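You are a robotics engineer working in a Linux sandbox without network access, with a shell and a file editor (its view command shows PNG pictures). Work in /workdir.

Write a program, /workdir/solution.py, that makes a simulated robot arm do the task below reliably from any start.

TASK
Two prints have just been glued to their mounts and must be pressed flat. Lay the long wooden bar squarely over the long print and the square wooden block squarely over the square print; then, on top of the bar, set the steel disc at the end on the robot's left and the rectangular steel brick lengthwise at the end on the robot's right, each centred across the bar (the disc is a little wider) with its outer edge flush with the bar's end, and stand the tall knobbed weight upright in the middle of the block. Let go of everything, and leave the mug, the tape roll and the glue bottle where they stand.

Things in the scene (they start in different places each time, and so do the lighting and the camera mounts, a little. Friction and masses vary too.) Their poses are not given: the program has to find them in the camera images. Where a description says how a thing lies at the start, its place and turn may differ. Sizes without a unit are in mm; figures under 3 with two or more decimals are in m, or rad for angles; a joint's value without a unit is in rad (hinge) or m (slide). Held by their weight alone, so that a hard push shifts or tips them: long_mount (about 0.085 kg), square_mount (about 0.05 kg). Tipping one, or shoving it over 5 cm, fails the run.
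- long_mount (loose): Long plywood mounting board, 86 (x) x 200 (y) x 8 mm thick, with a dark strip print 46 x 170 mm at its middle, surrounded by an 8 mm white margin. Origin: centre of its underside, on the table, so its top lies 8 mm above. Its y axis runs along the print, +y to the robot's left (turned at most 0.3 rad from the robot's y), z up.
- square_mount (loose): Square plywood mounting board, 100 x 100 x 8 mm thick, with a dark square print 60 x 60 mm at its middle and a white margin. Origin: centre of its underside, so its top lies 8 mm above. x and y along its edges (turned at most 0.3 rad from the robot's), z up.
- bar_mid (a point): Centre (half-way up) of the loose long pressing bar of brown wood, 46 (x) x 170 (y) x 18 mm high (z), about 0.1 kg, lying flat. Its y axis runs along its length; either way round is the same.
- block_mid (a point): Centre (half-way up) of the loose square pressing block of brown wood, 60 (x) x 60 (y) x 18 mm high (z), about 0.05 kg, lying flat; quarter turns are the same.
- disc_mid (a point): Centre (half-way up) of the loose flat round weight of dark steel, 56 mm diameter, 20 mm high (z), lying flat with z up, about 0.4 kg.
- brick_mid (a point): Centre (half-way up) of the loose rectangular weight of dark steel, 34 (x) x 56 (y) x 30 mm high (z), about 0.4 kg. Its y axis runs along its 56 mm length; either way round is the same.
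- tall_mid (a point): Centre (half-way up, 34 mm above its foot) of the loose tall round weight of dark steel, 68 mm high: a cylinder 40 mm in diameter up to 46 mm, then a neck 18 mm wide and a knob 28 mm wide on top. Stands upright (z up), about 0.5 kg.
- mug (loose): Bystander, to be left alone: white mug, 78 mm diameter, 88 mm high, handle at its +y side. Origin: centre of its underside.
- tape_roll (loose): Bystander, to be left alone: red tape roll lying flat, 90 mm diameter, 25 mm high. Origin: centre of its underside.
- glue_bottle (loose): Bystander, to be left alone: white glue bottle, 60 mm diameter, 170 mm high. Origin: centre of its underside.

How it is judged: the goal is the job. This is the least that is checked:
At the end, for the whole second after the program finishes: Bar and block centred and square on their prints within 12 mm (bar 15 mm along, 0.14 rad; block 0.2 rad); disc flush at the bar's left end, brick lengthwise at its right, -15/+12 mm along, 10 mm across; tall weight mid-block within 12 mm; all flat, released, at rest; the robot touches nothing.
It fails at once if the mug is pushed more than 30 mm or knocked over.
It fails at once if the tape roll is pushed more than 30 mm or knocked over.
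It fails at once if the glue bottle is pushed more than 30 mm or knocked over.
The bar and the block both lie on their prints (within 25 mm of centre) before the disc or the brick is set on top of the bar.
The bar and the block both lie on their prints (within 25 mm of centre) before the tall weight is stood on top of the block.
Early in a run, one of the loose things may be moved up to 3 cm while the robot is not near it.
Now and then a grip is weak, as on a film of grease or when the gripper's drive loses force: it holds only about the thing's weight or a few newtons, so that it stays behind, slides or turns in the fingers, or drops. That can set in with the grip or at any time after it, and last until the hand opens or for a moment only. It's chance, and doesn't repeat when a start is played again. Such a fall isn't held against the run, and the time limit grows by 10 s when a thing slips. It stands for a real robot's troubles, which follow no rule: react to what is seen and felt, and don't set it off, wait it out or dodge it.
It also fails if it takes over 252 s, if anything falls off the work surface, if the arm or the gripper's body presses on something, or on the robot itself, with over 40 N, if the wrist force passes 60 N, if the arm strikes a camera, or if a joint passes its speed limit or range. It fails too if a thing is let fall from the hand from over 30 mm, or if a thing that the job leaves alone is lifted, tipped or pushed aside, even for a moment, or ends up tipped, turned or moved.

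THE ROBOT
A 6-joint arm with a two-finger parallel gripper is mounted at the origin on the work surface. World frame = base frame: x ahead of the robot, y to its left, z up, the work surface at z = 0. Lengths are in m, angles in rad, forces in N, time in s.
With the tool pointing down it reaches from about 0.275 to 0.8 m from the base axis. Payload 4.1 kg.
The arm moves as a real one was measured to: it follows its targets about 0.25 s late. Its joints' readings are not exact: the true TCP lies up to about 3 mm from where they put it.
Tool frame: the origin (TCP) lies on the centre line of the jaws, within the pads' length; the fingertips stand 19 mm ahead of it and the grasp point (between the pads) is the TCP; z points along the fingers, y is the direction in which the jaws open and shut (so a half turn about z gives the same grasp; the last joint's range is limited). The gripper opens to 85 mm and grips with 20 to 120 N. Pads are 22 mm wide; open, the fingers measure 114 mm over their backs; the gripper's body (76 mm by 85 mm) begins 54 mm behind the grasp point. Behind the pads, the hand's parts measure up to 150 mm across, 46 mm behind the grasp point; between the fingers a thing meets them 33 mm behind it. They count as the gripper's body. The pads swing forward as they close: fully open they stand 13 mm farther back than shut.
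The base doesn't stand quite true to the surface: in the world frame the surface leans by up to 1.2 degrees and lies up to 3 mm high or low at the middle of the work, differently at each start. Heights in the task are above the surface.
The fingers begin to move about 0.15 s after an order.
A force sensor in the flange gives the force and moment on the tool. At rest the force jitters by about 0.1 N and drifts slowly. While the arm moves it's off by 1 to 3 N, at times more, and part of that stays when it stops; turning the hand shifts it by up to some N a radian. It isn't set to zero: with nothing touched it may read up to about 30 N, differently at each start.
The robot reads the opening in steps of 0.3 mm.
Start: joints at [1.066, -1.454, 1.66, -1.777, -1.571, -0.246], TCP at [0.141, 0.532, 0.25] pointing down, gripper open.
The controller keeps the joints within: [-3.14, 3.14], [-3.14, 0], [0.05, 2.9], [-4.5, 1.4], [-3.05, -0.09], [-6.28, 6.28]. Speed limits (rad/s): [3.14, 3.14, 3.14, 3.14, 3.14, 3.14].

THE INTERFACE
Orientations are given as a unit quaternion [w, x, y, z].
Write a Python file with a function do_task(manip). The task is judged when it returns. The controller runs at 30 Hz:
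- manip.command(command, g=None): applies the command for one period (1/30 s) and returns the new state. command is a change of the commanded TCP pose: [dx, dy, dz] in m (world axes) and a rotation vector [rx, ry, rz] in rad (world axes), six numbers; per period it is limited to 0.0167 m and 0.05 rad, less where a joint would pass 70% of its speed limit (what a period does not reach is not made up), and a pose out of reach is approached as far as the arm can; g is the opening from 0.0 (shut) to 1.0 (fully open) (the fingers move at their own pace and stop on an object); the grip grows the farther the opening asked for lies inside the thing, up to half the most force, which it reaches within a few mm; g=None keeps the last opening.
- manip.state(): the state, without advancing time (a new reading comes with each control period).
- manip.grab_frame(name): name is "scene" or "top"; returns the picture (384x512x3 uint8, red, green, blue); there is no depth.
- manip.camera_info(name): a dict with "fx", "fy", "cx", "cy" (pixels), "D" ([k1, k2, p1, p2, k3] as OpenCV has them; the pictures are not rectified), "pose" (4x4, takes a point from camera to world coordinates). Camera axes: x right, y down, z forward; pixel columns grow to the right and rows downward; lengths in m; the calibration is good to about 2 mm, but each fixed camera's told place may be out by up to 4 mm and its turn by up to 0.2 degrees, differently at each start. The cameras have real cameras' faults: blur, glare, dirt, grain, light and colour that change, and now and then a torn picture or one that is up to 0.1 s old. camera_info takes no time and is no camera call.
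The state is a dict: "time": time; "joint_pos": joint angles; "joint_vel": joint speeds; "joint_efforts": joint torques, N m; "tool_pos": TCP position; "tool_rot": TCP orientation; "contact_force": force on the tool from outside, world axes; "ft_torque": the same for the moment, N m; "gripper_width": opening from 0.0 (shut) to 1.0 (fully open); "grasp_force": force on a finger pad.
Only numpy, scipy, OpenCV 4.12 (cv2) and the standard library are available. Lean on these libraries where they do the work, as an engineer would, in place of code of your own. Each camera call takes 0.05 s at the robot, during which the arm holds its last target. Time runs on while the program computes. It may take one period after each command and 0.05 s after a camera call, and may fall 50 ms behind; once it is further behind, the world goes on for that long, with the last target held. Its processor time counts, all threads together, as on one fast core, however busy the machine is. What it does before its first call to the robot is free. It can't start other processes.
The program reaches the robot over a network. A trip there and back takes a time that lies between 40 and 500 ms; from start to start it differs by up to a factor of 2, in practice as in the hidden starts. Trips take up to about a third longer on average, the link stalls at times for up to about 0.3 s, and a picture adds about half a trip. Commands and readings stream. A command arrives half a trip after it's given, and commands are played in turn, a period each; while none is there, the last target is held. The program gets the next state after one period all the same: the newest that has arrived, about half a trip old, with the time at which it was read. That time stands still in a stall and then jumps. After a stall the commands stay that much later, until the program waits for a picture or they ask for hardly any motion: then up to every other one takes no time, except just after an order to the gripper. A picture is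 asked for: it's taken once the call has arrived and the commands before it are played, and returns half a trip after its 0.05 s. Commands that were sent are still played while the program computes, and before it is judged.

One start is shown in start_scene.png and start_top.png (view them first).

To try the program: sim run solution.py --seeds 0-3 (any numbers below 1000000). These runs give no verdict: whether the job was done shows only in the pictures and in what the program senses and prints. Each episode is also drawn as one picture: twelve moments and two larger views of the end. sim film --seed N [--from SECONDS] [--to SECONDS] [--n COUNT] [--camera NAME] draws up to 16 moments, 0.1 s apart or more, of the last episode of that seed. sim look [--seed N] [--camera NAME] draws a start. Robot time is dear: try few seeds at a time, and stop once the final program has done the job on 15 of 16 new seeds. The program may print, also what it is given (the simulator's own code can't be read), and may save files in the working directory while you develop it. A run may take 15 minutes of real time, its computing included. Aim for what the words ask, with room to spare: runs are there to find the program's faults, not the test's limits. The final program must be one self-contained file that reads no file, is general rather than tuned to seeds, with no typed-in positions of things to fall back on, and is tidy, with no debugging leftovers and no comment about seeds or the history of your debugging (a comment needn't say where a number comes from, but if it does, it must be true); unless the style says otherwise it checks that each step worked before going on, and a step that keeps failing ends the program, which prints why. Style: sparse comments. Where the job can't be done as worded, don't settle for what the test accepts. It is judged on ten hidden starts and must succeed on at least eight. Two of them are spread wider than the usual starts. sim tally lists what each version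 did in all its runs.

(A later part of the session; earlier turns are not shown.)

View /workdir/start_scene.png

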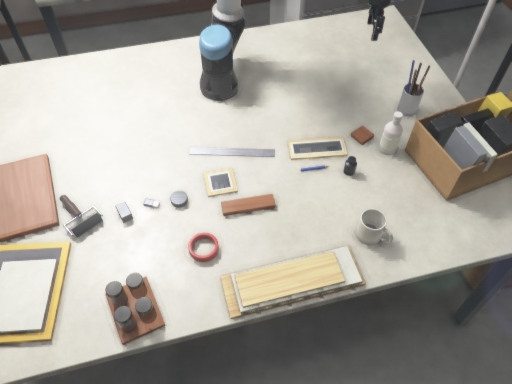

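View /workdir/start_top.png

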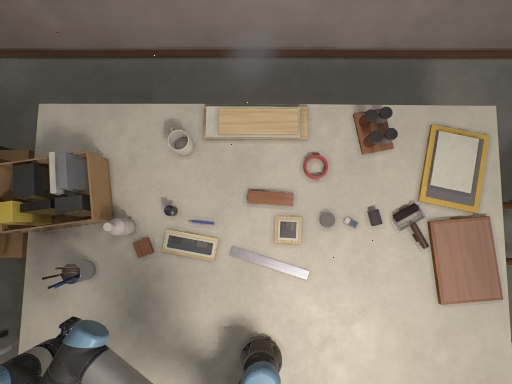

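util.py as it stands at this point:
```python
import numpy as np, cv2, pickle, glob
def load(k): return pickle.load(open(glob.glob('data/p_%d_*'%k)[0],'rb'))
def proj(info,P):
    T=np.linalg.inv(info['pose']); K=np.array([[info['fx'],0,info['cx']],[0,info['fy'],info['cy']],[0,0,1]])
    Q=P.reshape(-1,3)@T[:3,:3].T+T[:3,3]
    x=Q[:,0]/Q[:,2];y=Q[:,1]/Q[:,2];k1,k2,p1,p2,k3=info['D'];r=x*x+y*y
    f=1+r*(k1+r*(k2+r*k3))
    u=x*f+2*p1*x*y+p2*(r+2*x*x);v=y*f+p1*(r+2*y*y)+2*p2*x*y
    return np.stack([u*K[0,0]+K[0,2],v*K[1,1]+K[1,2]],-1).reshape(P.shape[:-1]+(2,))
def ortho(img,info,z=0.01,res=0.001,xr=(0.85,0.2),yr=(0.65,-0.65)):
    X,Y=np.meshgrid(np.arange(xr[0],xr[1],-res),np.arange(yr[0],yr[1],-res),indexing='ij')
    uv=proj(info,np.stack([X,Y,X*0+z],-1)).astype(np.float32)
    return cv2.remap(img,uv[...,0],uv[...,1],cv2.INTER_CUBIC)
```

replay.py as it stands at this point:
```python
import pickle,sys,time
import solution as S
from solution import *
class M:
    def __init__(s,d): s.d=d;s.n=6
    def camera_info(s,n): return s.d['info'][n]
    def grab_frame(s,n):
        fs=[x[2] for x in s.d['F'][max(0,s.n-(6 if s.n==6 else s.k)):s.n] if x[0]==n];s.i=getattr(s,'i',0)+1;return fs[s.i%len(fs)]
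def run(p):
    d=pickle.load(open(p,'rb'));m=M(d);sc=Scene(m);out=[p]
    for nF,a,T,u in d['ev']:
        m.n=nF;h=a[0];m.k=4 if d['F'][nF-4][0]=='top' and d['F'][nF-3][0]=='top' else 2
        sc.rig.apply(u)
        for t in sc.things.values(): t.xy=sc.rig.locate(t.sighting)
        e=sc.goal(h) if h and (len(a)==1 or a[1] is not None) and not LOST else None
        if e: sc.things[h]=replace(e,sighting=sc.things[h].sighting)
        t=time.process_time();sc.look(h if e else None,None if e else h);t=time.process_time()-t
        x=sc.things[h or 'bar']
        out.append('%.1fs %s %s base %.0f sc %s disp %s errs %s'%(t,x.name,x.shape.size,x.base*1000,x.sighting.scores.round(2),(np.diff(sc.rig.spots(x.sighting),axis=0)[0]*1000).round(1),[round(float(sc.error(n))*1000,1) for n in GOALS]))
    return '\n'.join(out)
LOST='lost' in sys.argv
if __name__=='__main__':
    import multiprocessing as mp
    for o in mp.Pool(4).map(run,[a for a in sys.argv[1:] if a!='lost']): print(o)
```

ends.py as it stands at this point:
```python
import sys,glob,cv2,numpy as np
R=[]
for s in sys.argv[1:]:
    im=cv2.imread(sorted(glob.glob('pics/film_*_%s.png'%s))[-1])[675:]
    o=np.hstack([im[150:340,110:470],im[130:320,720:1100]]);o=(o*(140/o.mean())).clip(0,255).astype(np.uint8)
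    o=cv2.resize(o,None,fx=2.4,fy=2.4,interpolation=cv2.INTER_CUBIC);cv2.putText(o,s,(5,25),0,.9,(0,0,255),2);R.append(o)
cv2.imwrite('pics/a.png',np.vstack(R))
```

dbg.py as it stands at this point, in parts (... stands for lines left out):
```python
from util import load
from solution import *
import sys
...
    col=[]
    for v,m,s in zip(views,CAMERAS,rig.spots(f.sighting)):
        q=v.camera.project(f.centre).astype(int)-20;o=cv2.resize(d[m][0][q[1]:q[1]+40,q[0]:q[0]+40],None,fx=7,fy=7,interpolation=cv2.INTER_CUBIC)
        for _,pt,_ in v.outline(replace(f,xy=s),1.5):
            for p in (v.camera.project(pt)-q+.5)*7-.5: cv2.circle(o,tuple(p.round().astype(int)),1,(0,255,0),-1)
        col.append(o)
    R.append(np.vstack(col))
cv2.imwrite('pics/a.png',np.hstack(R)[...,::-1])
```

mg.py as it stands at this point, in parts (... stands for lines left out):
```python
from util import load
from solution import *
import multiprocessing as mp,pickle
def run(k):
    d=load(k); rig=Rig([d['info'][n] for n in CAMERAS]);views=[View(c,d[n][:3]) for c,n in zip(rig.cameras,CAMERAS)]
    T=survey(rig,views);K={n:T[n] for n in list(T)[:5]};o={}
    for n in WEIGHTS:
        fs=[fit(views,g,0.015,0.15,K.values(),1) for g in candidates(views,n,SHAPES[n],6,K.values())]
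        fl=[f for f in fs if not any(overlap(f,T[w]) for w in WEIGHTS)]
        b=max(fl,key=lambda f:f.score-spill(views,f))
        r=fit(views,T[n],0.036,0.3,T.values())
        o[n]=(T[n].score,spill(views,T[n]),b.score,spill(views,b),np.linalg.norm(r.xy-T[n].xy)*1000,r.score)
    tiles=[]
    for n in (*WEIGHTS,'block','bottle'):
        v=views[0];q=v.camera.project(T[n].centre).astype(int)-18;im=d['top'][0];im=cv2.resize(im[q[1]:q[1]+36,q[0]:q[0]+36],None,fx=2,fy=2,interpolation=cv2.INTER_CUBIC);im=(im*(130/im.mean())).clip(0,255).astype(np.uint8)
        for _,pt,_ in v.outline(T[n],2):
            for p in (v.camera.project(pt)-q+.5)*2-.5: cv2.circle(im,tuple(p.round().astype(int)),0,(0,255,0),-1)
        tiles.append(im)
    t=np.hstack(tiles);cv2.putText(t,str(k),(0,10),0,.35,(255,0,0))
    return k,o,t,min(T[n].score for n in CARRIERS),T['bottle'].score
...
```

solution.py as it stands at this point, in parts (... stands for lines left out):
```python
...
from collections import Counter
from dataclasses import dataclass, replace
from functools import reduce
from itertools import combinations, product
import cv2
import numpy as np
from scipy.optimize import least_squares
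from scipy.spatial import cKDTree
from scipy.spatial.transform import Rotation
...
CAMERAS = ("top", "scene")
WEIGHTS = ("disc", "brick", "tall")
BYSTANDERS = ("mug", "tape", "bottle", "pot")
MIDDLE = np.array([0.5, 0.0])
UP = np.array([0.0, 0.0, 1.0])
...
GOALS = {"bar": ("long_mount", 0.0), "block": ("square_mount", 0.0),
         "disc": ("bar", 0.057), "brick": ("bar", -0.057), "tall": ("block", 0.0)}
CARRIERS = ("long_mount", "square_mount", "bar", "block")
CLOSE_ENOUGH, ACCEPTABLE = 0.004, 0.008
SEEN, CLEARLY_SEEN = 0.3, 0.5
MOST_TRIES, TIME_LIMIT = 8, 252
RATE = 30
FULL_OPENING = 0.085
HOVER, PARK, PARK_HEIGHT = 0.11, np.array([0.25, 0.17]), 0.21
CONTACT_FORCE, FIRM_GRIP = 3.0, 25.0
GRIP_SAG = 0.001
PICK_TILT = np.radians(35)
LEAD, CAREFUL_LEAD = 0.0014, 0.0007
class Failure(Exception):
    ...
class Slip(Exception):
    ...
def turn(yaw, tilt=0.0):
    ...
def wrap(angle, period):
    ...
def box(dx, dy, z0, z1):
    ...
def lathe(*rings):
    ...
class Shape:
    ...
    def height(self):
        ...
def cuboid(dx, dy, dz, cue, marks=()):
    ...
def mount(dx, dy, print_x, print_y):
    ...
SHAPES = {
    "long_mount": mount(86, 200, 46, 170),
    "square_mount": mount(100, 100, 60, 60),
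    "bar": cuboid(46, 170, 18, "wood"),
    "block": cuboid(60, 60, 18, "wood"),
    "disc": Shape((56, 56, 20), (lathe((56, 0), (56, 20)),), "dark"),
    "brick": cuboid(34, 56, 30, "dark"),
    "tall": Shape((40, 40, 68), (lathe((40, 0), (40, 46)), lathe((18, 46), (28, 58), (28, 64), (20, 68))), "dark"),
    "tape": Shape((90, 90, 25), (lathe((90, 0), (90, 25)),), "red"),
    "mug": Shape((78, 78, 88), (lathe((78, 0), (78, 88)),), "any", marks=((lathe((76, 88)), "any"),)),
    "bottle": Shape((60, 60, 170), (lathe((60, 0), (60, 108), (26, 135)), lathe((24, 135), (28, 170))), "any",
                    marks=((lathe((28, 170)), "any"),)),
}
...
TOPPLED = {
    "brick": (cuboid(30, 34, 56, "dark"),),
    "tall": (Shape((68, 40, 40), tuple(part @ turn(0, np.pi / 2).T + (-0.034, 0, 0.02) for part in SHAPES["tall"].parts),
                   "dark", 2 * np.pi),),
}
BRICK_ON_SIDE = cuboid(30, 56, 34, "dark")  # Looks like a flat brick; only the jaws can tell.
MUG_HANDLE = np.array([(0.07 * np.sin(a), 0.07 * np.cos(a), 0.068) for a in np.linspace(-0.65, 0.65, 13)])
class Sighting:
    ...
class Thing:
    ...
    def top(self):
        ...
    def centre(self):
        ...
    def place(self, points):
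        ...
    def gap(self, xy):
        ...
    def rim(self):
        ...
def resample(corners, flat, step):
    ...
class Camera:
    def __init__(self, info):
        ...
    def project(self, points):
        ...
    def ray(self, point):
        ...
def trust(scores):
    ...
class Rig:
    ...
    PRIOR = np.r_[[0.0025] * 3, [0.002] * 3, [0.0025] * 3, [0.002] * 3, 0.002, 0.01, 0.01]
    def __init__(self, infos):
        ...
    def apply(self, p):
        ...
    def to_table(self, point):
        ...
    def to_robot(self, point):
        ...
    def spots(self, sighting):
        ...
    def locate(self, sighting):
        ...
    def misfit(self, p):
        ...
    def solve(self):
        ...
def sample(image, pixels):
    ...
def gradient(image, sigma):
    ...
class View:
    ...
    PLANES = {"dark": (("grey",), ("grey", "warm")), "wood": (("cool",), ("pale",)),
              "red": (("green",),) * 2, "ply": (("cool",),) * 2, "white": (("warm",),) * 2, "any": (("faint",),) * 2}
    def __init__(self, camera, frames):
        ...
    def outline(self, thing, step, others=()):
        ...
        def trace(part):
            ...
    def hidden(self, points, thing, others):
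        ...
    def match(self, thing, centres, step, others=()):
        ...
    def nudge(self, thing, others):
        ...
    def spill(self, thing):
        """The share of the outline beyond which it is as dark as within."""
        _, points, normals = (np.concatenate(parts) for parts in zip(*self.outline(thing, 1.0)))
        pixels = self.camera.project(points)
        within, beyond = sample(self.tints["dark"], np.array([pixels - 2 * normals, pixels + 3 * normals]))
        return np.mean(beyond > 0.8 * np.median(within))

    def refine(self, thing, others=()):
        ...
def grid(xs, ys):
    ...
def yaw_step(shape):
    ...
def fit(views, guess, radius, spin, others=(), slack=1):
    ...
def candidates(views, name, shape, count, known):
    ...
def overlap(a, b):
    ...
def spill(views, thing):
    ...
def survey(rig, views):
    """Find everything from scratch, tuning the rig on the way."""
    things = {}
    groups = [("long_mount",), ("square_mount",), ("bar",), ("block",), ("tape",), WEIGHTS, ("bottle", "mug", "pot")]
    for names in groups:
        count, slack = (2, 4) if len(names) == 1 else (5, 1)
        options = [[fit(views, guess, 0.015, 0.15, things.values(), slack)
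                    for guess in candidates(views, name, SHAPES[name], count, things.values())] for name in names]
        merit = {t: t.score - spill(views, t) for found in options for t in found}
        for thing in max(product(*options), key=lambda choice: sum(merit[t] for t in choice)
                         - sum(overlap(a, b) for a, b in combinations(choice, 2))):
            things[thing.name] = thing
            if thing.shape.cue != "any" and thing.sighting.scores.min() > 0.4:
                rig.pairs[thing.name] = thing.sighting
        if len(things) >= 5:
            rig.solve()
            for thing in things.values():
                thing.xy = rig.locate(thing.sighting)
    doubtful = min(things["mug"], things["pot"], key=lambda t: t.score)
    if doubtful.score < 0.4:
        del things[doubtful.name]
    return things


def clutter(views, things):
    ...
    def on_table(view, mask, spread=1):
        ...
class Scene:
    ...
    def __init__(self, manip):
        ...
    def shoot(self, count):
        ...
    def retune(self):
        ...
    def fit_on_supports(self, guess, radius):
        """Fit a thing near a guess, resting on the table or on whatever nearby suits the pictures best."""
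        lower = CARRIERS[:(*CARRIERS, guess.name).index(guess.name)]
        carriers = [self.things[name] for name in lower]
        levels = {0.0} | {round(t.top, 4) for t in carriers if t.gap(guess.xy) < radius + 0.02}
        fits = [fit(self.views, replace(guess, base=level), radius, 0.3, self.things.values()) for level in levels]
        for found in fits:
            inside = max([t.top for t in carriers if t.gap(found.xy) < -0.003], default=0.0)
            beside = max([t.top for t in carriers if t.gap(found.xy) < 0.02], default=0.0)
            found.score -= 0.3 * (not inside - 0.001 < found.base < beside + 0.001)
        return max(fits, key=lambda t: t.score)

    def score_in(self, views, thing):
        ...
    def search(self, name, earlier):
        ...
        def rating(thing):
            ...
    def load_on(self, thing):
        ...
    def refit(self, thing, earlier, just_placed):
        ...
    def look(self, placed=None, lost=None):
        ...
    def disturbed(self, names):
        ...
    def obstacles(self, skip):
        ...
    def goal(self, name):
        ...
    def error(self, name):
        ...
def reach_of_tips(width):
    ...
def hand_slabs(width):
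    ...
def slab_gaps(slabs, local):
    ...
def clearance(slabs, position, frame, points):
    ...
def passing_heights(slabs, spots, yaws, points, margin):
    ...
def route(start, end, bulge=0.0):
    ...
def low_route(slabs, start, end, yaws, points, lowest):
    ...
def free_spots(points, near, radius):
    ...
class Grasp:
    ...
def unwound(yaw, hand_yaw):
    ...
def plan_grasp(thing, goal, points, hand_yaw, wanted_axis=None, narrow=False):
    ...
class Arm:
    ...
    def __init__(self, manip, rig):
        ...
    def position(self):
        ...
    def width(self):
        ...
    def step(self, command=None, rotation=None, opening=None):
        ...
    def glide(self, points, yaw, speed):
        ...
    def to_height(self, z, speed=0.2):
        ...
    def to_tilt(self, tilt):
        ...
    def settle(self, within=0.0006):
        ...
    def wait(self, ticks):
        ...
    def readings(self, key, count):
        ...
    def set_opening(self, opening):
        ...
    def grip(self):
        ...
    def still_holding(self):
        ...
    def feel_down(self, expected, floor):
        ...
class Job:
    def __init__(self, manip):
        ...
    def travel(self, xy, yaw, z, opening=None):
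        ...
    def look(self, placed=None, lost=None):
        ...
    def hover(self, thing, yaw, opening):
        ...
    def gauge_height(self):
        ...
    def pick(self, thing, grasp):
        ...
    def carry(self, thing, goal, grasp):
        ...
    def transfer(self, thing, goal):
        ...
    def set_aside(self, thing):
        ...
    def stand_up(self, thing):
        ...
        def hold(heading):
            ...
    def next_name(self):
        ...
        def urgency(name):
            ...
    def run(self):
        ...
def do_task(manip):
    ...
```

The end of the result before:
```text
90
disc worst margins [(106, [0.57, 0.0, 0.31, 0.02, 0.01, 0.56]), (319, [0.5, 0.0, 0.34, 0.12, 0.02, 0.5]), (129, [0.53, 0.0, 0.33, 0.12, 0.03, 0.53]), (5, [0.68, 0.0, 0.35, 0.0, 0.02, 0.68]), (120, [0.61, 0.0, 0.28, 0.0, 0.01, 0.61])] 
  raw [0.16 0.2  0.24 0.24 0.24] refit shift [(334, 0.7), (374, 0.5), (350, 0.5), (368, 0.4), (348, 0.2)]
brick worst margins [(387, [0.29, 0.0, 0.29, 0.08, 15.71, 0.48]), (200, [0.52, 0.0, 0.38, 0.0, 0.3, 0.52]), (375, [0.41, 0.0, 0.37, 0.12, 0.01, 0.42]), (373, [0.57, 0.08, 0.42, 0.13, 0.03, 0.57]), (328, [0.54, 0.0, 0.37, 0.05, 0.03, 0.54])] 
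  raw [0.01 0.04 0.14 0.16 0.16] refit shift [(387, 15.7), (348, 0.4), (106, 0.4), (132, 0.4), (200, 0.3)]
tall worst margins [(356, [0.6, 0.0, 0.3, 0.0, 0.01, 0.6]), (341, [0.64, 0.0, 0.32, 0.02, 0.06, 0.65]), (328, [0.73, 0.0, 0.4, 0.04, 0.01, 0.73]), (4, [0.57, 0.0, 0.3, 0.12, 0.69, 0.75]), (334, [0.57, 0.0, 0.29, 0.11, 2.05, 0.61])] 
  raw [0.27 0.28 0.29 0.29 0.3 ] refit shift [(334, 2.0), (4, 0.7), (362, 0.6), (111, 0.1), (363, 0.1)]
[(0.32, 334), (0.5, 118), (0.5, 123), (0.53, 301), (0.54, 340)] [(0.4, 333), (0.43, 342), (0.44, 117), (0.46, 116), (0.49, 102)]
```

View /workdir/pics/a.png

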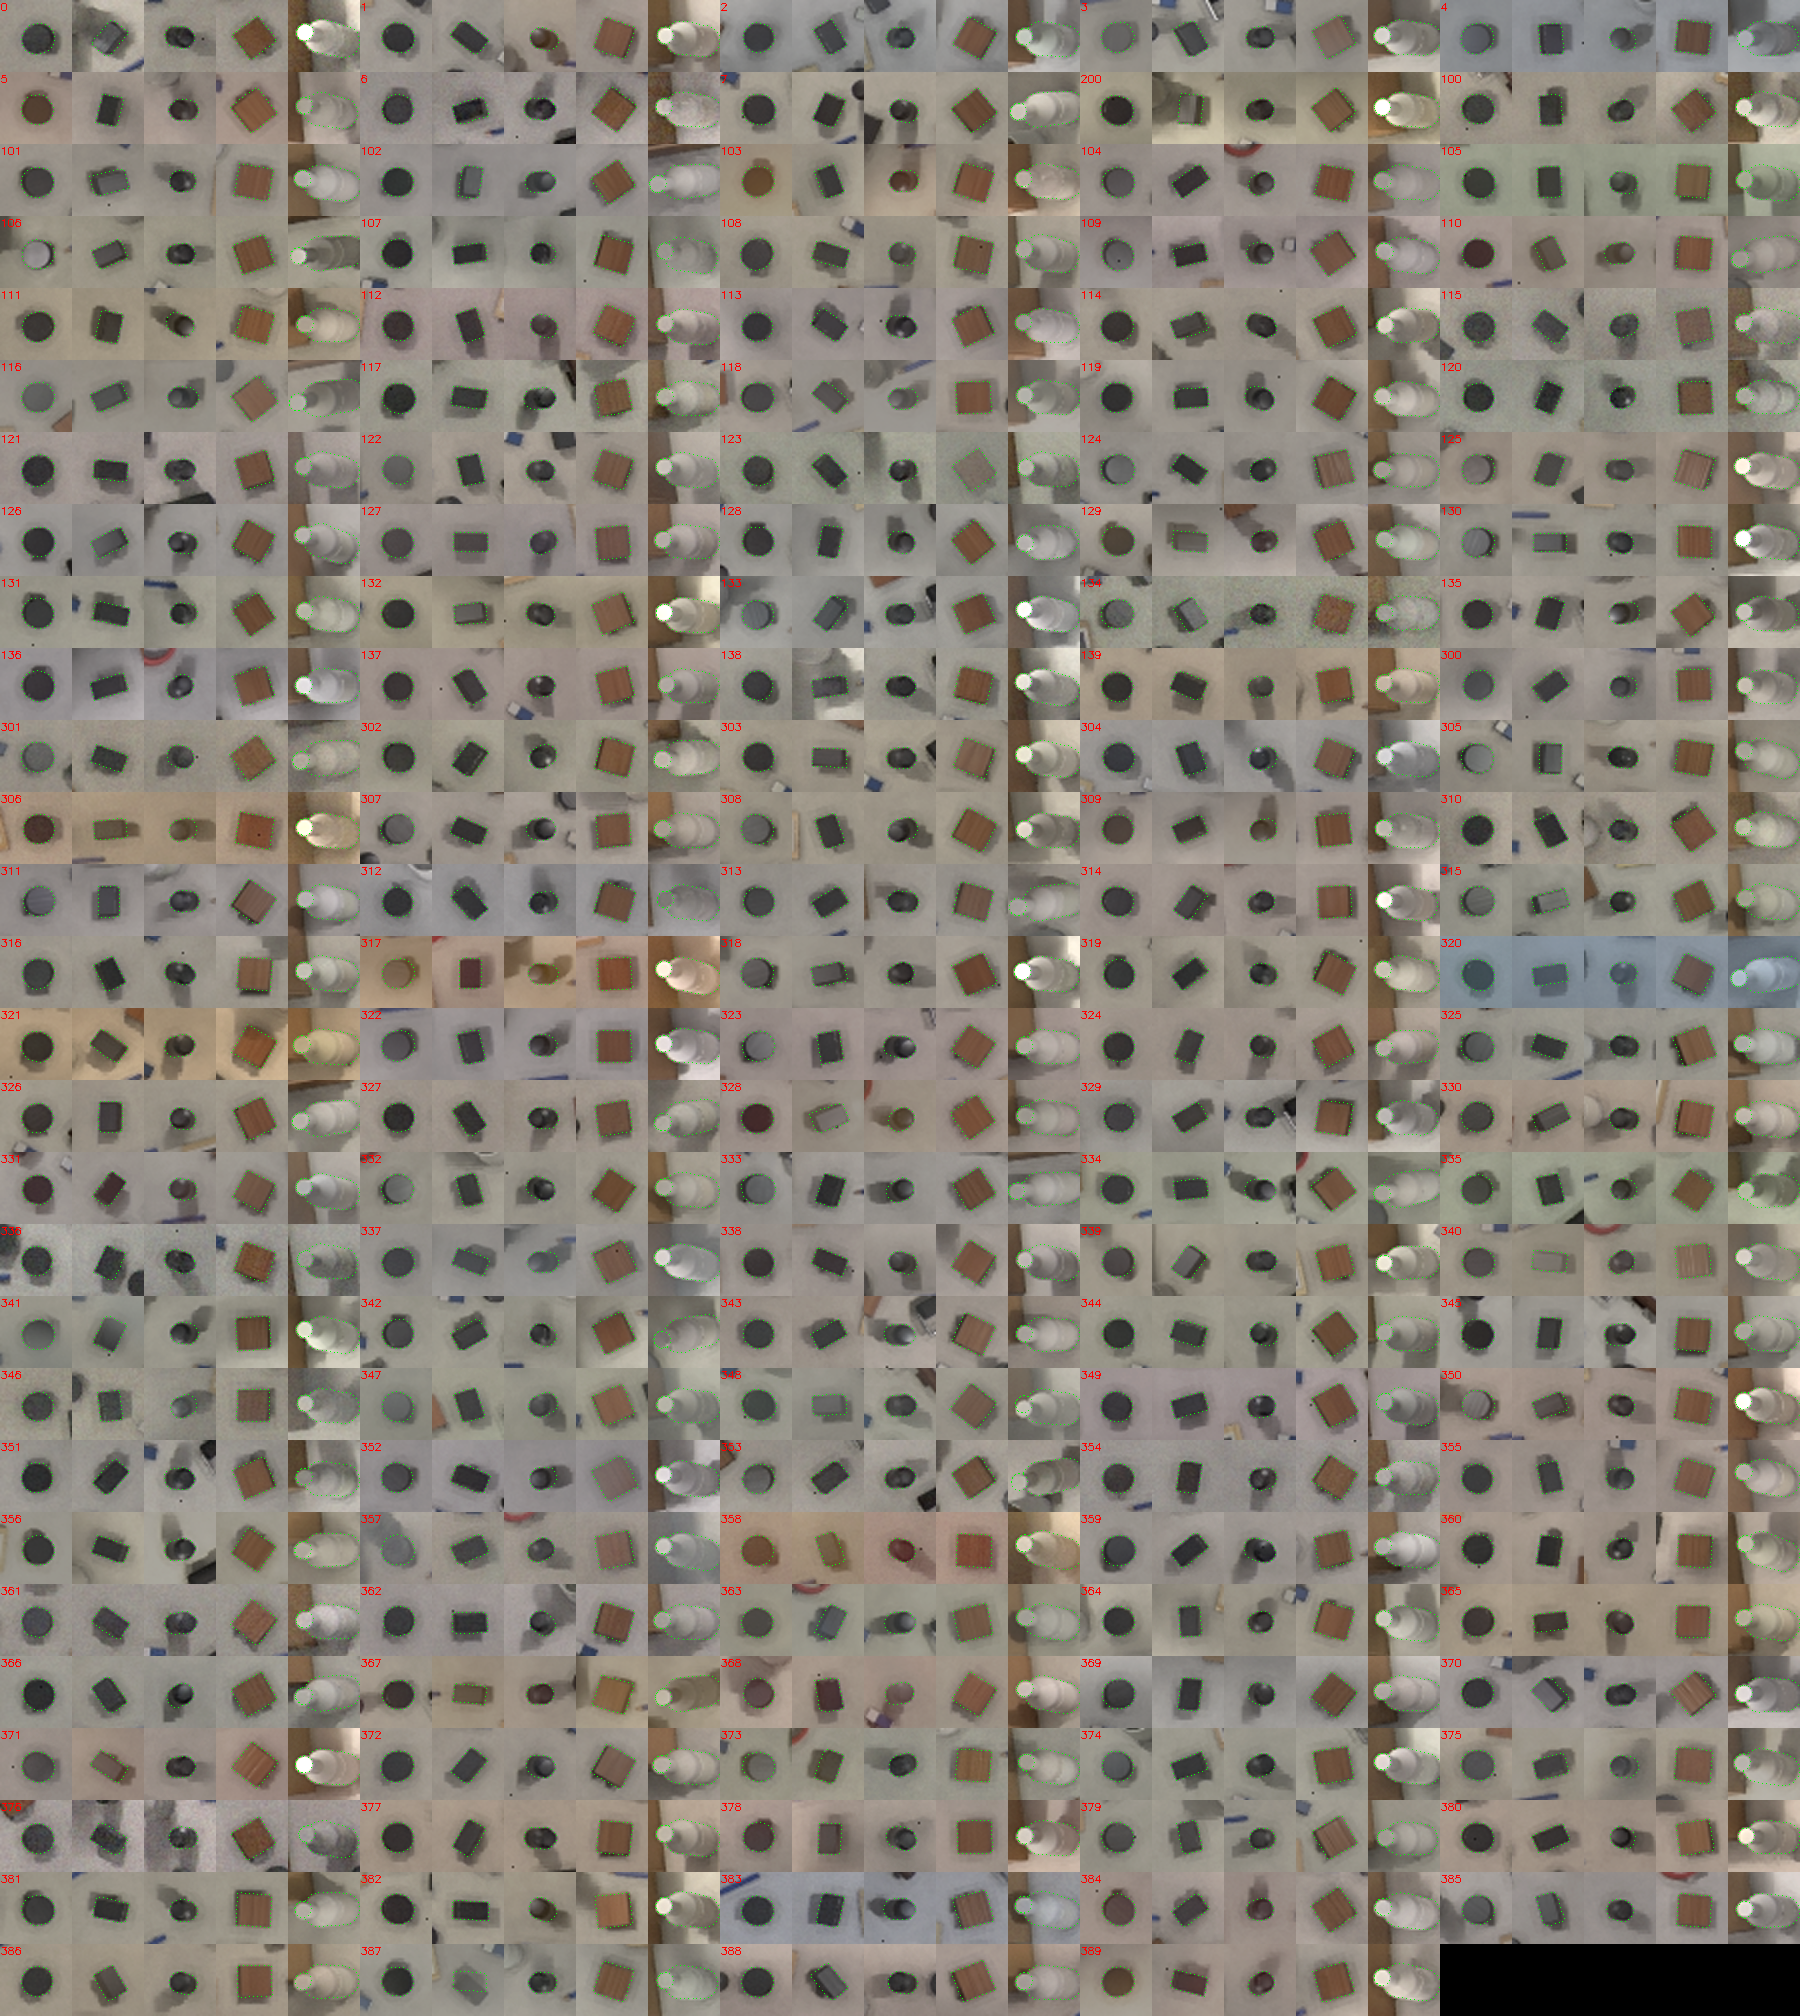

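```bash
cd /workdir; export OMP_NUM_THREADS=1; cat > dbg.py <<'E'
from util import load
from solution import *
R=[]
for k,n in((387,'brick'),(375,'brick'),(200,'brick'),(334,None),(319,'disc'),(373,'brick')):
    d=load(k);rig=Rig([d['info'][c] for c in CAMERAS]);views=[View(c,d[m][:3]) for c,m in zip(rig.cameras,CAMERAS)]
    T=survey(rig,views);n=n or min(CARRIERS,key=lambda c:T[c].score);f=T[n]
    g=fit(views,f,0.03,np.pi,T.values())
    print(k,n,(f.xy*1000).round(),round(f.yaw,2),f.sighting.scores.round(2),round(f.score,2),(np.diff(rig.spots(f.sighting),axis=0)*1000).round(),'|',(g.xy*1000).round(),round(g.yaw,2),g.sighting.scores.round(2),round(g.score,2),{m:(np.diff(rig.spots(s),axis=0)[0]*1000).round().tolist() for m,s in rig.pairs.items()})
    col=[]
    for v,m,s in zip(views,CAMERAS,rig.spots(f.sighting)):
        q=v.camera.project(f.centre).astype(int)-22;o=cv2.resize(d[m][0][q[1]:q[1]+44,q[0]:q[0]+44],None,fx=7,fy=7,interpolation=cv2.INTER_CUBIC)
        for _,pt,_ in v.outline(replace(f,xy=s),1.5):
            for p in (v.camera.project(pt)-q+.5)*7-.5: cv2.circle(o,tuple(p.round().astype(int)),1,(0,255,0),-1)
        col.append(o)
    R.append(np.vstack(col))
cv2.imwrite('pics/a.png',np.hstack(R)[...,::-1])
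E
python3 dbg.py
```

View /workdir/pics/a.png

```text
387 brick [ 416. -276.] -0.07 [0.27 0.31] 0.29 [[ 2. -2.]] | [ 400. -276.] -0.73 [0.49 0.48] 0.48 {'long_mount': [-0.0, 1.0], 'square_mount': [0.0, 0.0], 'bar': [-0.0, 1.0], 'block': [-0.0, -1.0], 'tape': [1.0, -0.0], 'disc': [-0.0, -0.0], 'tall': [-0.0, -1.0]}
375 brick [611. 332.] 0.28 [0.66 0.17] 0.41 [[ 2. -2.]] | [611. 332.] 0.28 [0.66 0.18] 0.42 {'long_mount': [-1.0, 0.0], 'square_mount': [-0.0, -0.0], 'bar': [-0.0, -1.0], 'block': [-0.0, -0.0], 'tape': [-0.0, 0.0], 'disc': [1.0, -0.0], 'tall': [1.0, 1.0]}
200 brick [489. 447.] -1.64 [0.34 0.69] 0.52 [[ 1. -0.]] | [489. 447.] -1.64 [0.35 0.69] 0.52 {'long_mount': [-0.0, -0.0], 'square_mount': [-0.0, 0.0], 'bar': [1.0, -1.0], 'block': [-0.0, 1.0], 'tape': [-1.0, 0.0], 'disc': [0.0, 0.0], 'tall': [0.0, -1.0]}
334 square_mount [ 439. -242.] 0.29 [ 0.75 -0.11] 0.32 [[-23.  14.]] | [ 440. -241.] 0.29 [0.75 0.5 ] 0.62 {'long_mount': [1.0, -1.0], 'bar': [-0.0, -5.0], 'block': [2.0, 2.0], 'tape': [-2.0, -1.0], 'disc': [1.0, -0.0], 'brick': [-1.0, 2.0], 'tall': [0.0, 1.0]}
319 disc [ 483. -300.] 0.0 [0.79 0.21] 0.5 [[ 2. -0.]] | [ 483. -300.] 0.0 [0.79 0.21] 0.5 {'long_mount': [-1.0, 0.0], 'square_mount': [-0.0, 0.0], 'bar': [-0.0, -0.0], 'block': [1.0, 1.0], 'tape': [0.0, -0.0], 'brick': [0.0, -1.0], 'tall': [0.0, 0.0]}
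373 brick [ 648. -301.] 1.19 [0.62 0.53] 0.57 [[ 1. -0.]] | [ 648. -301.] 1.19 [0.62 0.53] 0.57 {'long_mount': [-0.0, 2.0], 'square_mount': [0.0, 1.0], 'bar': [0.0, -0.0], 'block': [-1.0, -0.0], 'tape': [-1.0, 0.0], 'disc': [-0.0, -1.0], 'brick': [1.0, -0.0], 'tall': [1.0, -1.0]}
```

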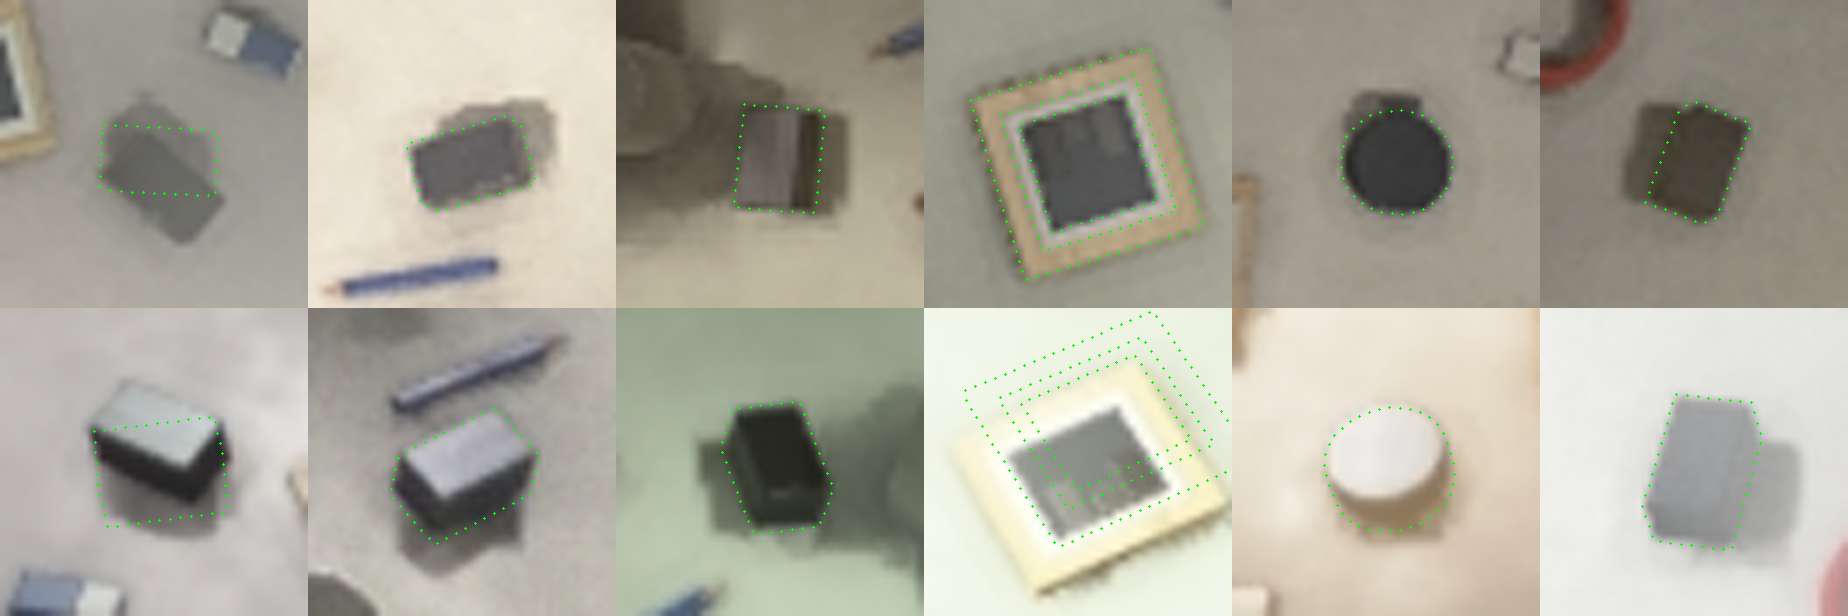

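```bash
cd /workdir; export OMP_NUM_THREADS=1; python3 - <<'E'
s=open('solution.py').read()
def rep(a,b):
    global s
    assert s.count(a)==1,(s.count(a),a)
    s=s.replace(a,b)
rep('''        count, slack = (2, 4) if len(names) == 1 else (5, 1)
        options = [[fit(views, guess, 0.015, 0.15, things.values(), slack)
''','''        count, spin, slack = (2, 0.15, 5) if len(names) == 1 else (6, np.pi, 1)
        options = [[fit(views, guess, 0.027, spin, things.values(), slack)
''')
rep('''    doubtful = min(''','''    for name in (*CARRIERS, *WEIGHTS):
        things[name] = fit(views, things[name], 0.012, 0.15, things.values())
    doubtful = min(''')
rep('''        fits = [fit(self.views, replace(guess, base=level), radius, 0.3, self.things.values()) for level in levels]''',
'''        spin = np.pi if guess.name == "brick" else 0.3
        fits = [fit(self.views, replace(guess, base=level), radius, spin, self.things.values()) for level in levels]''')
open('solution.py','w').write(s)
E
sed -i 's/fs=\[fit(views,g,0.015,0.15/fs=[fit(views,g,0.027,np.pi/' mg.py; time python3 mg.py; python3 replay.py runs/21304.pkl runs/26072.pkl runs/61841.pkl runs/86842.pkl runs/55645.pkl | cut -c1-120;python3 replay.py runs/21304.pkl runs/26072.pkl runs/61841.pkl runs/86842.pkl lost | cut -c1-120
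```

```text
disc worst margins [(106, [0.56, 0.0, 0.31, 0.02, 0.02, 0.56]), (319, [0.5, 0.0, 0.34, 0.12, 0.0, 0.5]), (129, [0.53, 0.0, 0.33, 0.12, 0.0, 0.53]), (5, [0.68, 0.0, 0.35, 0.0, 0.0, 0.68]), (120, [0.61, 0.0, 0.28, 0.0, 0.01, 0.61])] 
  raw [0.16 0.2  0.24 0.24 0.24] refit shift [(350, 0.1), (133, 0.0), (131, 0.0), (322, 0.0), (106, 0.0)]
brick worst margins [(200, [0.52, 0.0, 0.38, 0.0, 0.01, 0.52]), (375, [0.42, 0.0, 0.37, 0.12, 0.01, 0.42]), (373, [0.57, 0.08, 0.42, 0.13, 0.01, 0.57]), (329, [0.48, 0.0, 0.27, 0.0, 0.01, 0.48]), (328, [0.54, 0.0, 0.37, 0.05, 0.0, 0.54])] 
  raw [0.05 0.14 0.15 0.16 0.16] refit shift [(348, 0.1), (358, 0.0), (101, 0.0), (385, 0.0), (114, 0.0)]
tall worst margins [(356, [0.6, 0.0, 0.3, 0.0, 0.0, 0.6]), (341, [0.65, 0.0, 0.32, 0.02, 0.01, 0.65]), (328, [0.73, 0.0, 0.4, 0.04, 0.01, 0.73]), (368, [0.67, 0.09, 0.26, 0.09, 0.0, 0.67]), (375, [0.62, 0.0, 0.33, 0.13, 0.0, 0.62])] 
  raw [0.29 0.29 0.3  0.31 0.32] refit shift [(4, 0.0), (328, 0.0), (341, 0.0), (362, 0.0), (379, 0.0)]
[(0.5, 118), (0.51, 123), (0.53, 301), (0.54, 340), (0.54, 341)] [(0.4, 333), (0.43, 342), (0.44, 117), (0.46, 116), (0.49, 102)]
runs/21304.pkl
1.0s bar (46, 170, 18) base 0 sc [0.79 0.7 ] disp [-0.2 -0.2] errs [210.7, 278.3, 367.4, 466.6, 889.8]
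0.9s bar (46, 170, 18) base 8 sc [0.7  0.69] disp [-0.8  0. ] errs [1.9, 278.3, 476.0, 278.5, 889.9]
1.0s block (60, 60, 18) base 8 sc [0.68 0.54] disp [-1.  -0.4] errs [1.9, 1.1, 475.8, 278.4, 613.4]
1.0s disc (56, 56, 20) base 26 sc [0.71 0.62] disp [-1.6 -0.7] errs [1.9, 1.1, 0.9, 278.2, 613.7]
1.0s brick (34, 56, 30) base 26 sc [0.61 0.6 ] disp [ 5.6 -1.1] errs [1.9, 1.1, 0.9, 2.9, 613.7]
3.5s tall (40, 40, 68) base 0 sc [0.85 0.82] disp [-0.2 -0.6] errs [1.9, 1.1, 1.0, 2.9, 619.5]
3.7s tall (40, 40, 68) base 0 sc [0.84 0.83] disp [-0.2 -0.6] errs [1.9, 1.1, 1.0, 2.9, 618.2]
1.2s tall (40, 40, 68) base 26 sc [0.44 0.57] disp [0.4 1.5] errs [1.9, 1.1, 1.0, 2.9, 1.2]
runs/26072.pkl
3.2s bar (46, 170, 18) base 0 sc [0.78 0.68] disp [ 0.1 -1.1] errs [218.9, 610.4, 434.7, 639.9, 720.0]
2.4s bar (46, 170, 18) base 0 sc [0.79 0.68] disp [ 0.3 -1.1] errs [216.5, 610.4, 433.5, 639.2, 720.1]
0.8s bar (46, 170, 18) base 8 sc [0.63 0.68] disp [-1.8  1.1] errs [2.2, 610.4, 350.6, 674.9, 720.1]
0.9s block (60, 60, 18) base 8 sc [0.61 0.65] disp [-3.7  3. ] errs [2.2, 2.7, 350.4, 674.7, 152.9]
0.9s disc (56, 56, 20) base 26 sc [0.7  0.72] disp [-0.6 -0.7] errs [2.2, 2.7, 1.3, 674.6, 152.9]
1.0s tall (40, 40, 68) base 26 sc [0.57 0.73] disp [ 0.  -1.8] errs [2.2, 2.7, 1.3, 674.6, 2.0]
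1.0s brick (34, 56, 30) base 26 sc [0.68 0.68] disp [3.4 1.2] errs [2.2, 2.7, 1.3, 2.8, 2.0]
runs/61841.pkl
1.0s bar (46, 170, 18) base 8 sc [0.57 0.67] disp [-1.3  0.1] errs [2.0, 506.0, 520.2, 188.0, 644.1]
0.9s block (60, 60, 18) base 8 sc [0.54 0.59] disp [-3.4  0.9] errs [2.0, 1.5, 520.2, 187.8, 250.8]
1.1s disc (56, 56, 20) base 26 sc [0.7  0.64] disp [0.5 0.1] errs [2.0, 1.5, 1.2, 187.8, 250.8]
1.6s brick (34, 56, 30) base 26 sc [0.69 0.6 ] disp [-1.5  1.8] errs [2.0, 1.5, 1.2, 2.1, 250.8]
1.3s tall (40, 40, 68) base 26 sc [0.58 0.67] disp [ 0.  -0.5] errs [2.0, 1.5, 1.2, 2.1, 1.2]
runs/86842.pkl
0.9s bar (46, 170, 18) base 8 sc [0.67 0.72] disp [-2.2  0.7] errs [0.8, 336.2, 236.3, 339.1, 252.8]
0.9s block (60, 60, 18) base 8 sc [0.73 0.77] disp [-1.1  0.1] errs [0.8, 2.6, 236.1, 339.0, 357.4]
1.0s disc (56, 56, 20) base 26 sc [0.76 0.52] disp [ 3.8 -2.7] errs [0.8, 2.6, 1.5, 339.0, 357.5]
1.5s brick (34, 56, 30) base 26 sc [0.69 0.66] disp [1.3 0.4] errs [0.8, 2.6, 1.5, 2.9, 357.6]
1.7s disc (56, 56, 20) base 26 sc [0.75 0.51] disp [-0.8  1.8] errs [0.8, 2.6, 5.6, 2.9, 357.5]
1.2s disc (56, 56, 20) base 26 sc [0.76 0.54] disp [-0.7  0.4] errs [0.8, 2.6, 2.3, 2.9, 357.5]
1.4s tall (40, 40, 68) base 26 sc [0.76 0.6 ] disp [-1.8 -0.9] errs [0.8, 2.6, 2.3, 2.9, 3.0]
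runs/55645.pkl
1.1s bar (46, 170, 18) base 8 sc [0.64 0.68] disp [ 1.7 -0. ] errs [19.4, 490.7, 482.1, 212.4, 700.5]
0.9s bar (46, 170, 18) base 8 sc [0.7  0.71] disp [-1.2  0.3] errs [0.4, 491.1, 491.8, 218.5, 700.9]
1.1s block (60, 60, 18) base 8 sc [0.7  0.69] disp [-1.3 -0.5] errs [0.4, 1.4, 491.8, 218.5, 261.9]
1.4s disc (56, 56, 20) base 26 sc [0.68 0.63] disp [ 0.2 -1.4] errs [0.4, 1.4, 1.0, 218.5, 261.9]
1.3s tall (40, 40, 68) base 26 sc [0.74 0.69] disp [0.2 0.1] errs [0.4, 1.4, 1.0, 218.5, 0.5]
1.5s brick (34, 56, 30) base 26 sc [0.69 0.64] disp [2.9 0.2] errs [0.4, 1.4, 1.0, 2.6, 0.5]
runs/21304.pkl
1.3s bar (46, 170, 18) base 0 sc [0.79 0.7 ] disp [-0.2 -0.2] errs [210.7, 278.3, 367.4, 466.6, 889.8]
2.9s bar (46, 170, 18) base 8 sc [0.7  0.69] disp [-0.7  0. ] errs [1.9, 278.3, 476.0, 278.5, 889.9]
1.7s block (60, 60, 18) base 8 sc [0.68 0.54] disp [-1.  -0.4] errs [1.9, 1.1, 475.8, 278.4, 613.4]
1.2s disc (56, 56, 20) base 26 sc [0.71 0.62] disp [-1.5 -0.7] errs [1.9, 1.1, 0.9, 278.2, 613.7]
2.7s brick (34, 56, 30) base 26 sc [0.61 0.6 ] disp [ 5.6 -1.1] errs [1.9, 1.1, 0.9, 2.9, 613.7]
3.4s tall (40, 40, 68) base 0 sc [0.85 0.82] disp [-0.2 -0.6] errs [1.9, 1.1, 1.0, 2.9, 619.5]
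3.5s tall (40, 40, 68) base 0 sc [0.84 0.83] disp [-0.2 -0.6] errs [1.9, 1.1, 1.0, 2.9, 618.2]
3.7s tall (40, 40, 68) base 26 sc [0.43 0.57] disp [1.6 1.1] errs [1.9, 1.1, 1.0, 2.9, 1.8]
runs/26072.pkl
2.3s bar (46, 170, 18) base 0 sc [0.78 0.68] disp [ 0.1 -1.1] errs [218.9, 610.4, 434.7, 639.9, 720.0]
2.2s bar (46, 170, 18) base 0 sc [0.79 0.68] disp [ 0.3 -1.1] errs [216.5, 610.4, 433.5, 639.2, 720.1]
2.3s bar (46, 170, 18) base 8 sc [0.63 0.68] disp [-1.8  1.1] errs [2.2, 610.4, 350.5, 675.0, 720.1]
1.6s block (60, 60, 18) base 8 sc [0.61 0.65] disp [-3.7  2.8] errs [2.2, 2.7, 350.4, 674.8, 153.0]
1.3s disc (56, 56, 20) base 26 sc [0.7  0.72] disp [-0.6 -0.4] errs [2.2, 2.7, 1.2, 674.6, 152.9]
3.5s tall (40, 40, 68) base 26 sc [0.57 0.74] disp [-0.  -1.8] errs [2.2, 2.7, 1.2, 674.6, 1.9]
2.9s brick (34, 56, 30) base 26 sc [0.68 0.68] disp [3.4 1.2] errs [2.2, 2.7, 1.2, 2.8, 1.9]
runs/61841.pkl
3.5s bar (46, 170, 18) base 8 sc [0.58 0.67] disp [-1.1  0.3] errs [1.9, 506.0, 520.2, 188.1, 644.1]
1.7s block (60, 60, 18) base 8 sc [0.54 0.59] disp [-3.4  0.9] errs [1.9, 1.5, 520.2, 187.9, 250.8]
1.5s disc (56, 56, 20) base 26 sc [0.7  0.64] disp [0.5 0.2] errs [1.9, 1.5, 1.2, 187.9, 250.8]
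3.1s brick (34, 56, 30) base 26 sc [0.69 0.6 ] disp [-1.5  1.8] errs [1.9, 1.5, 1.2, 2.0, 250.8]
3.6s tall (40, 40, 68) base 26 sc [0.58 0.67] disp [ 0.  -0.5] errs [1.9, 1.5, 1.2, 2.0, 1.2]
runs/86842.pkl
2.3s bar (46, 170, 18) base 8 sc [0.67 0.72] disp [-2.2  0.6] errs [0.9, 336.2, 236.3, 339.2, 252.8]
1.9s block (60, 60, 18) base 8 sc [0.73 0.77] disp [-1.   0.1] errs [0.9, 2.6, 236.1, 339.0, 357.4]
1.2s disc (56, 56, 20) base 26 sc [0.76 0.52] disp [ 3.8 -2.7] errs [0.9, 2.6, 1.5, 339.1, 357.5]
3.6s brick (34, 56, 30) base 26 sc [0.69 0.66] disp [1.3 0.4] errs [0.9, 2.6, 1.5, 2.9, 357.6]
1.4s disc (56, 56, 20) base 26 sc [0.75 0.51] disp [-0.8  1.9] errs [0.9, 2.6, 5.6, 2.9, 357.5]
1.4s disc (56, 56, 20) base 26 sc [0.76 0.54] disp [-0.9  0.5] errs [0.9, 2.6, 2.3, 2.9, 357.5]
3.8s tall (40, 40, 68) base 26 sc [0.75 0.6 ] disp [-1.7 -0.9] errs [0.9, 2.6, 2.3, 2.9, 3.0]

real	5m28.367s
user	20m46.503s
sys	0m7.011s
```

```bash
cd /workdir; python3 - <<'E'
s=open('solution.py').read()
a='''        _, points, normals = (np.concatenate(parts) for parts in zip(*self.outline(thing, 1.0)))
        pixels = self.camera.project(points)
'''
assert a in s
s=s.replace(a,'''        _, points, normals = zip(*self.outline(thing, 1.0))
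        pixels, normals = self.camera.project(np.vstack(points)), np.vstack(normals)
''')
open('solution.py','w').write(s)
E
md5sum solution.py; sim run solution.py --seeds 3001,4000,4001,4002; python3 ends.py 3001 4000 4001 4002
```

View /workdir/pics/a.png

```text
fbe80215a28485f6433860bd9c67f7cd  solution.py
seed 3001: ran (165.46 s, 6.89 s of it while the program computed)
  peaks (forces smoothed over 0.04 s; joint_speed as a share of its limit): {'wrist_N': 24.32, 'joint_speed': 0.42}
  printed:
    bar: something seems to have moved, looking again
    done; offsets seen (mm): {'bar': 1.8, 'block': 1.0, 'disc': 0.3, 'brick': 1.9, 'tall': 2.6}
seed 4000: ran (152.91 s, 6.61 s of it while the program computed)
  peaks (forces smoothed over 0.04 s; joint_speed as a share of its limit): {'wrist_N': 27.57, 'joint_speed': 0.43}
  printed:
    block: poor grip, 2 N at 60 mm
    done; offsets seen (mm): {'bar': 2.7, 'block': 1.4, 'disc': 1.9, 'brick': 2.9, 'tall': 0.1}
seed 4001: ran (146.16 s, 5.58 s of it while the program computed)
  peaks (forces smoothed over 0.04 s; joint_speed as a share of its limit): {'wrist_N': 19.09, 'joint_speed': 0.4}
  printed:
    done; offsets seen (mm): {'bar': 1.1, 'block': 1.1, 'disc': 3.2, 'brick': 2.9, 'tall': 2.3}
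seed 4002: ran (159.32 s, 5.08 s of it while the program computed)
  peaks (forces smoothed over 0.04 s; joint_speed as a share of its limit): {'wrist_N': 19.41, 'joint_speed': 0.34}
  printed:
    done; offsets seen (mm): {'bar': 0.9, 'block': 1.1, 'disc': 1.7, 'brick': 2.5, 'tall': 1.0}
seed 3001 drawn, picture: /workdir/pics/film_36_3001.png
seed 4000 drawn, picture: /workdir/pics/film_36_4000.png
seed 4001 drawn, picture: /workdir/pics/film_36_4001.png
seed 4002 drawn, picture: /workdir/pics/film_36_4002.png
4 run
```

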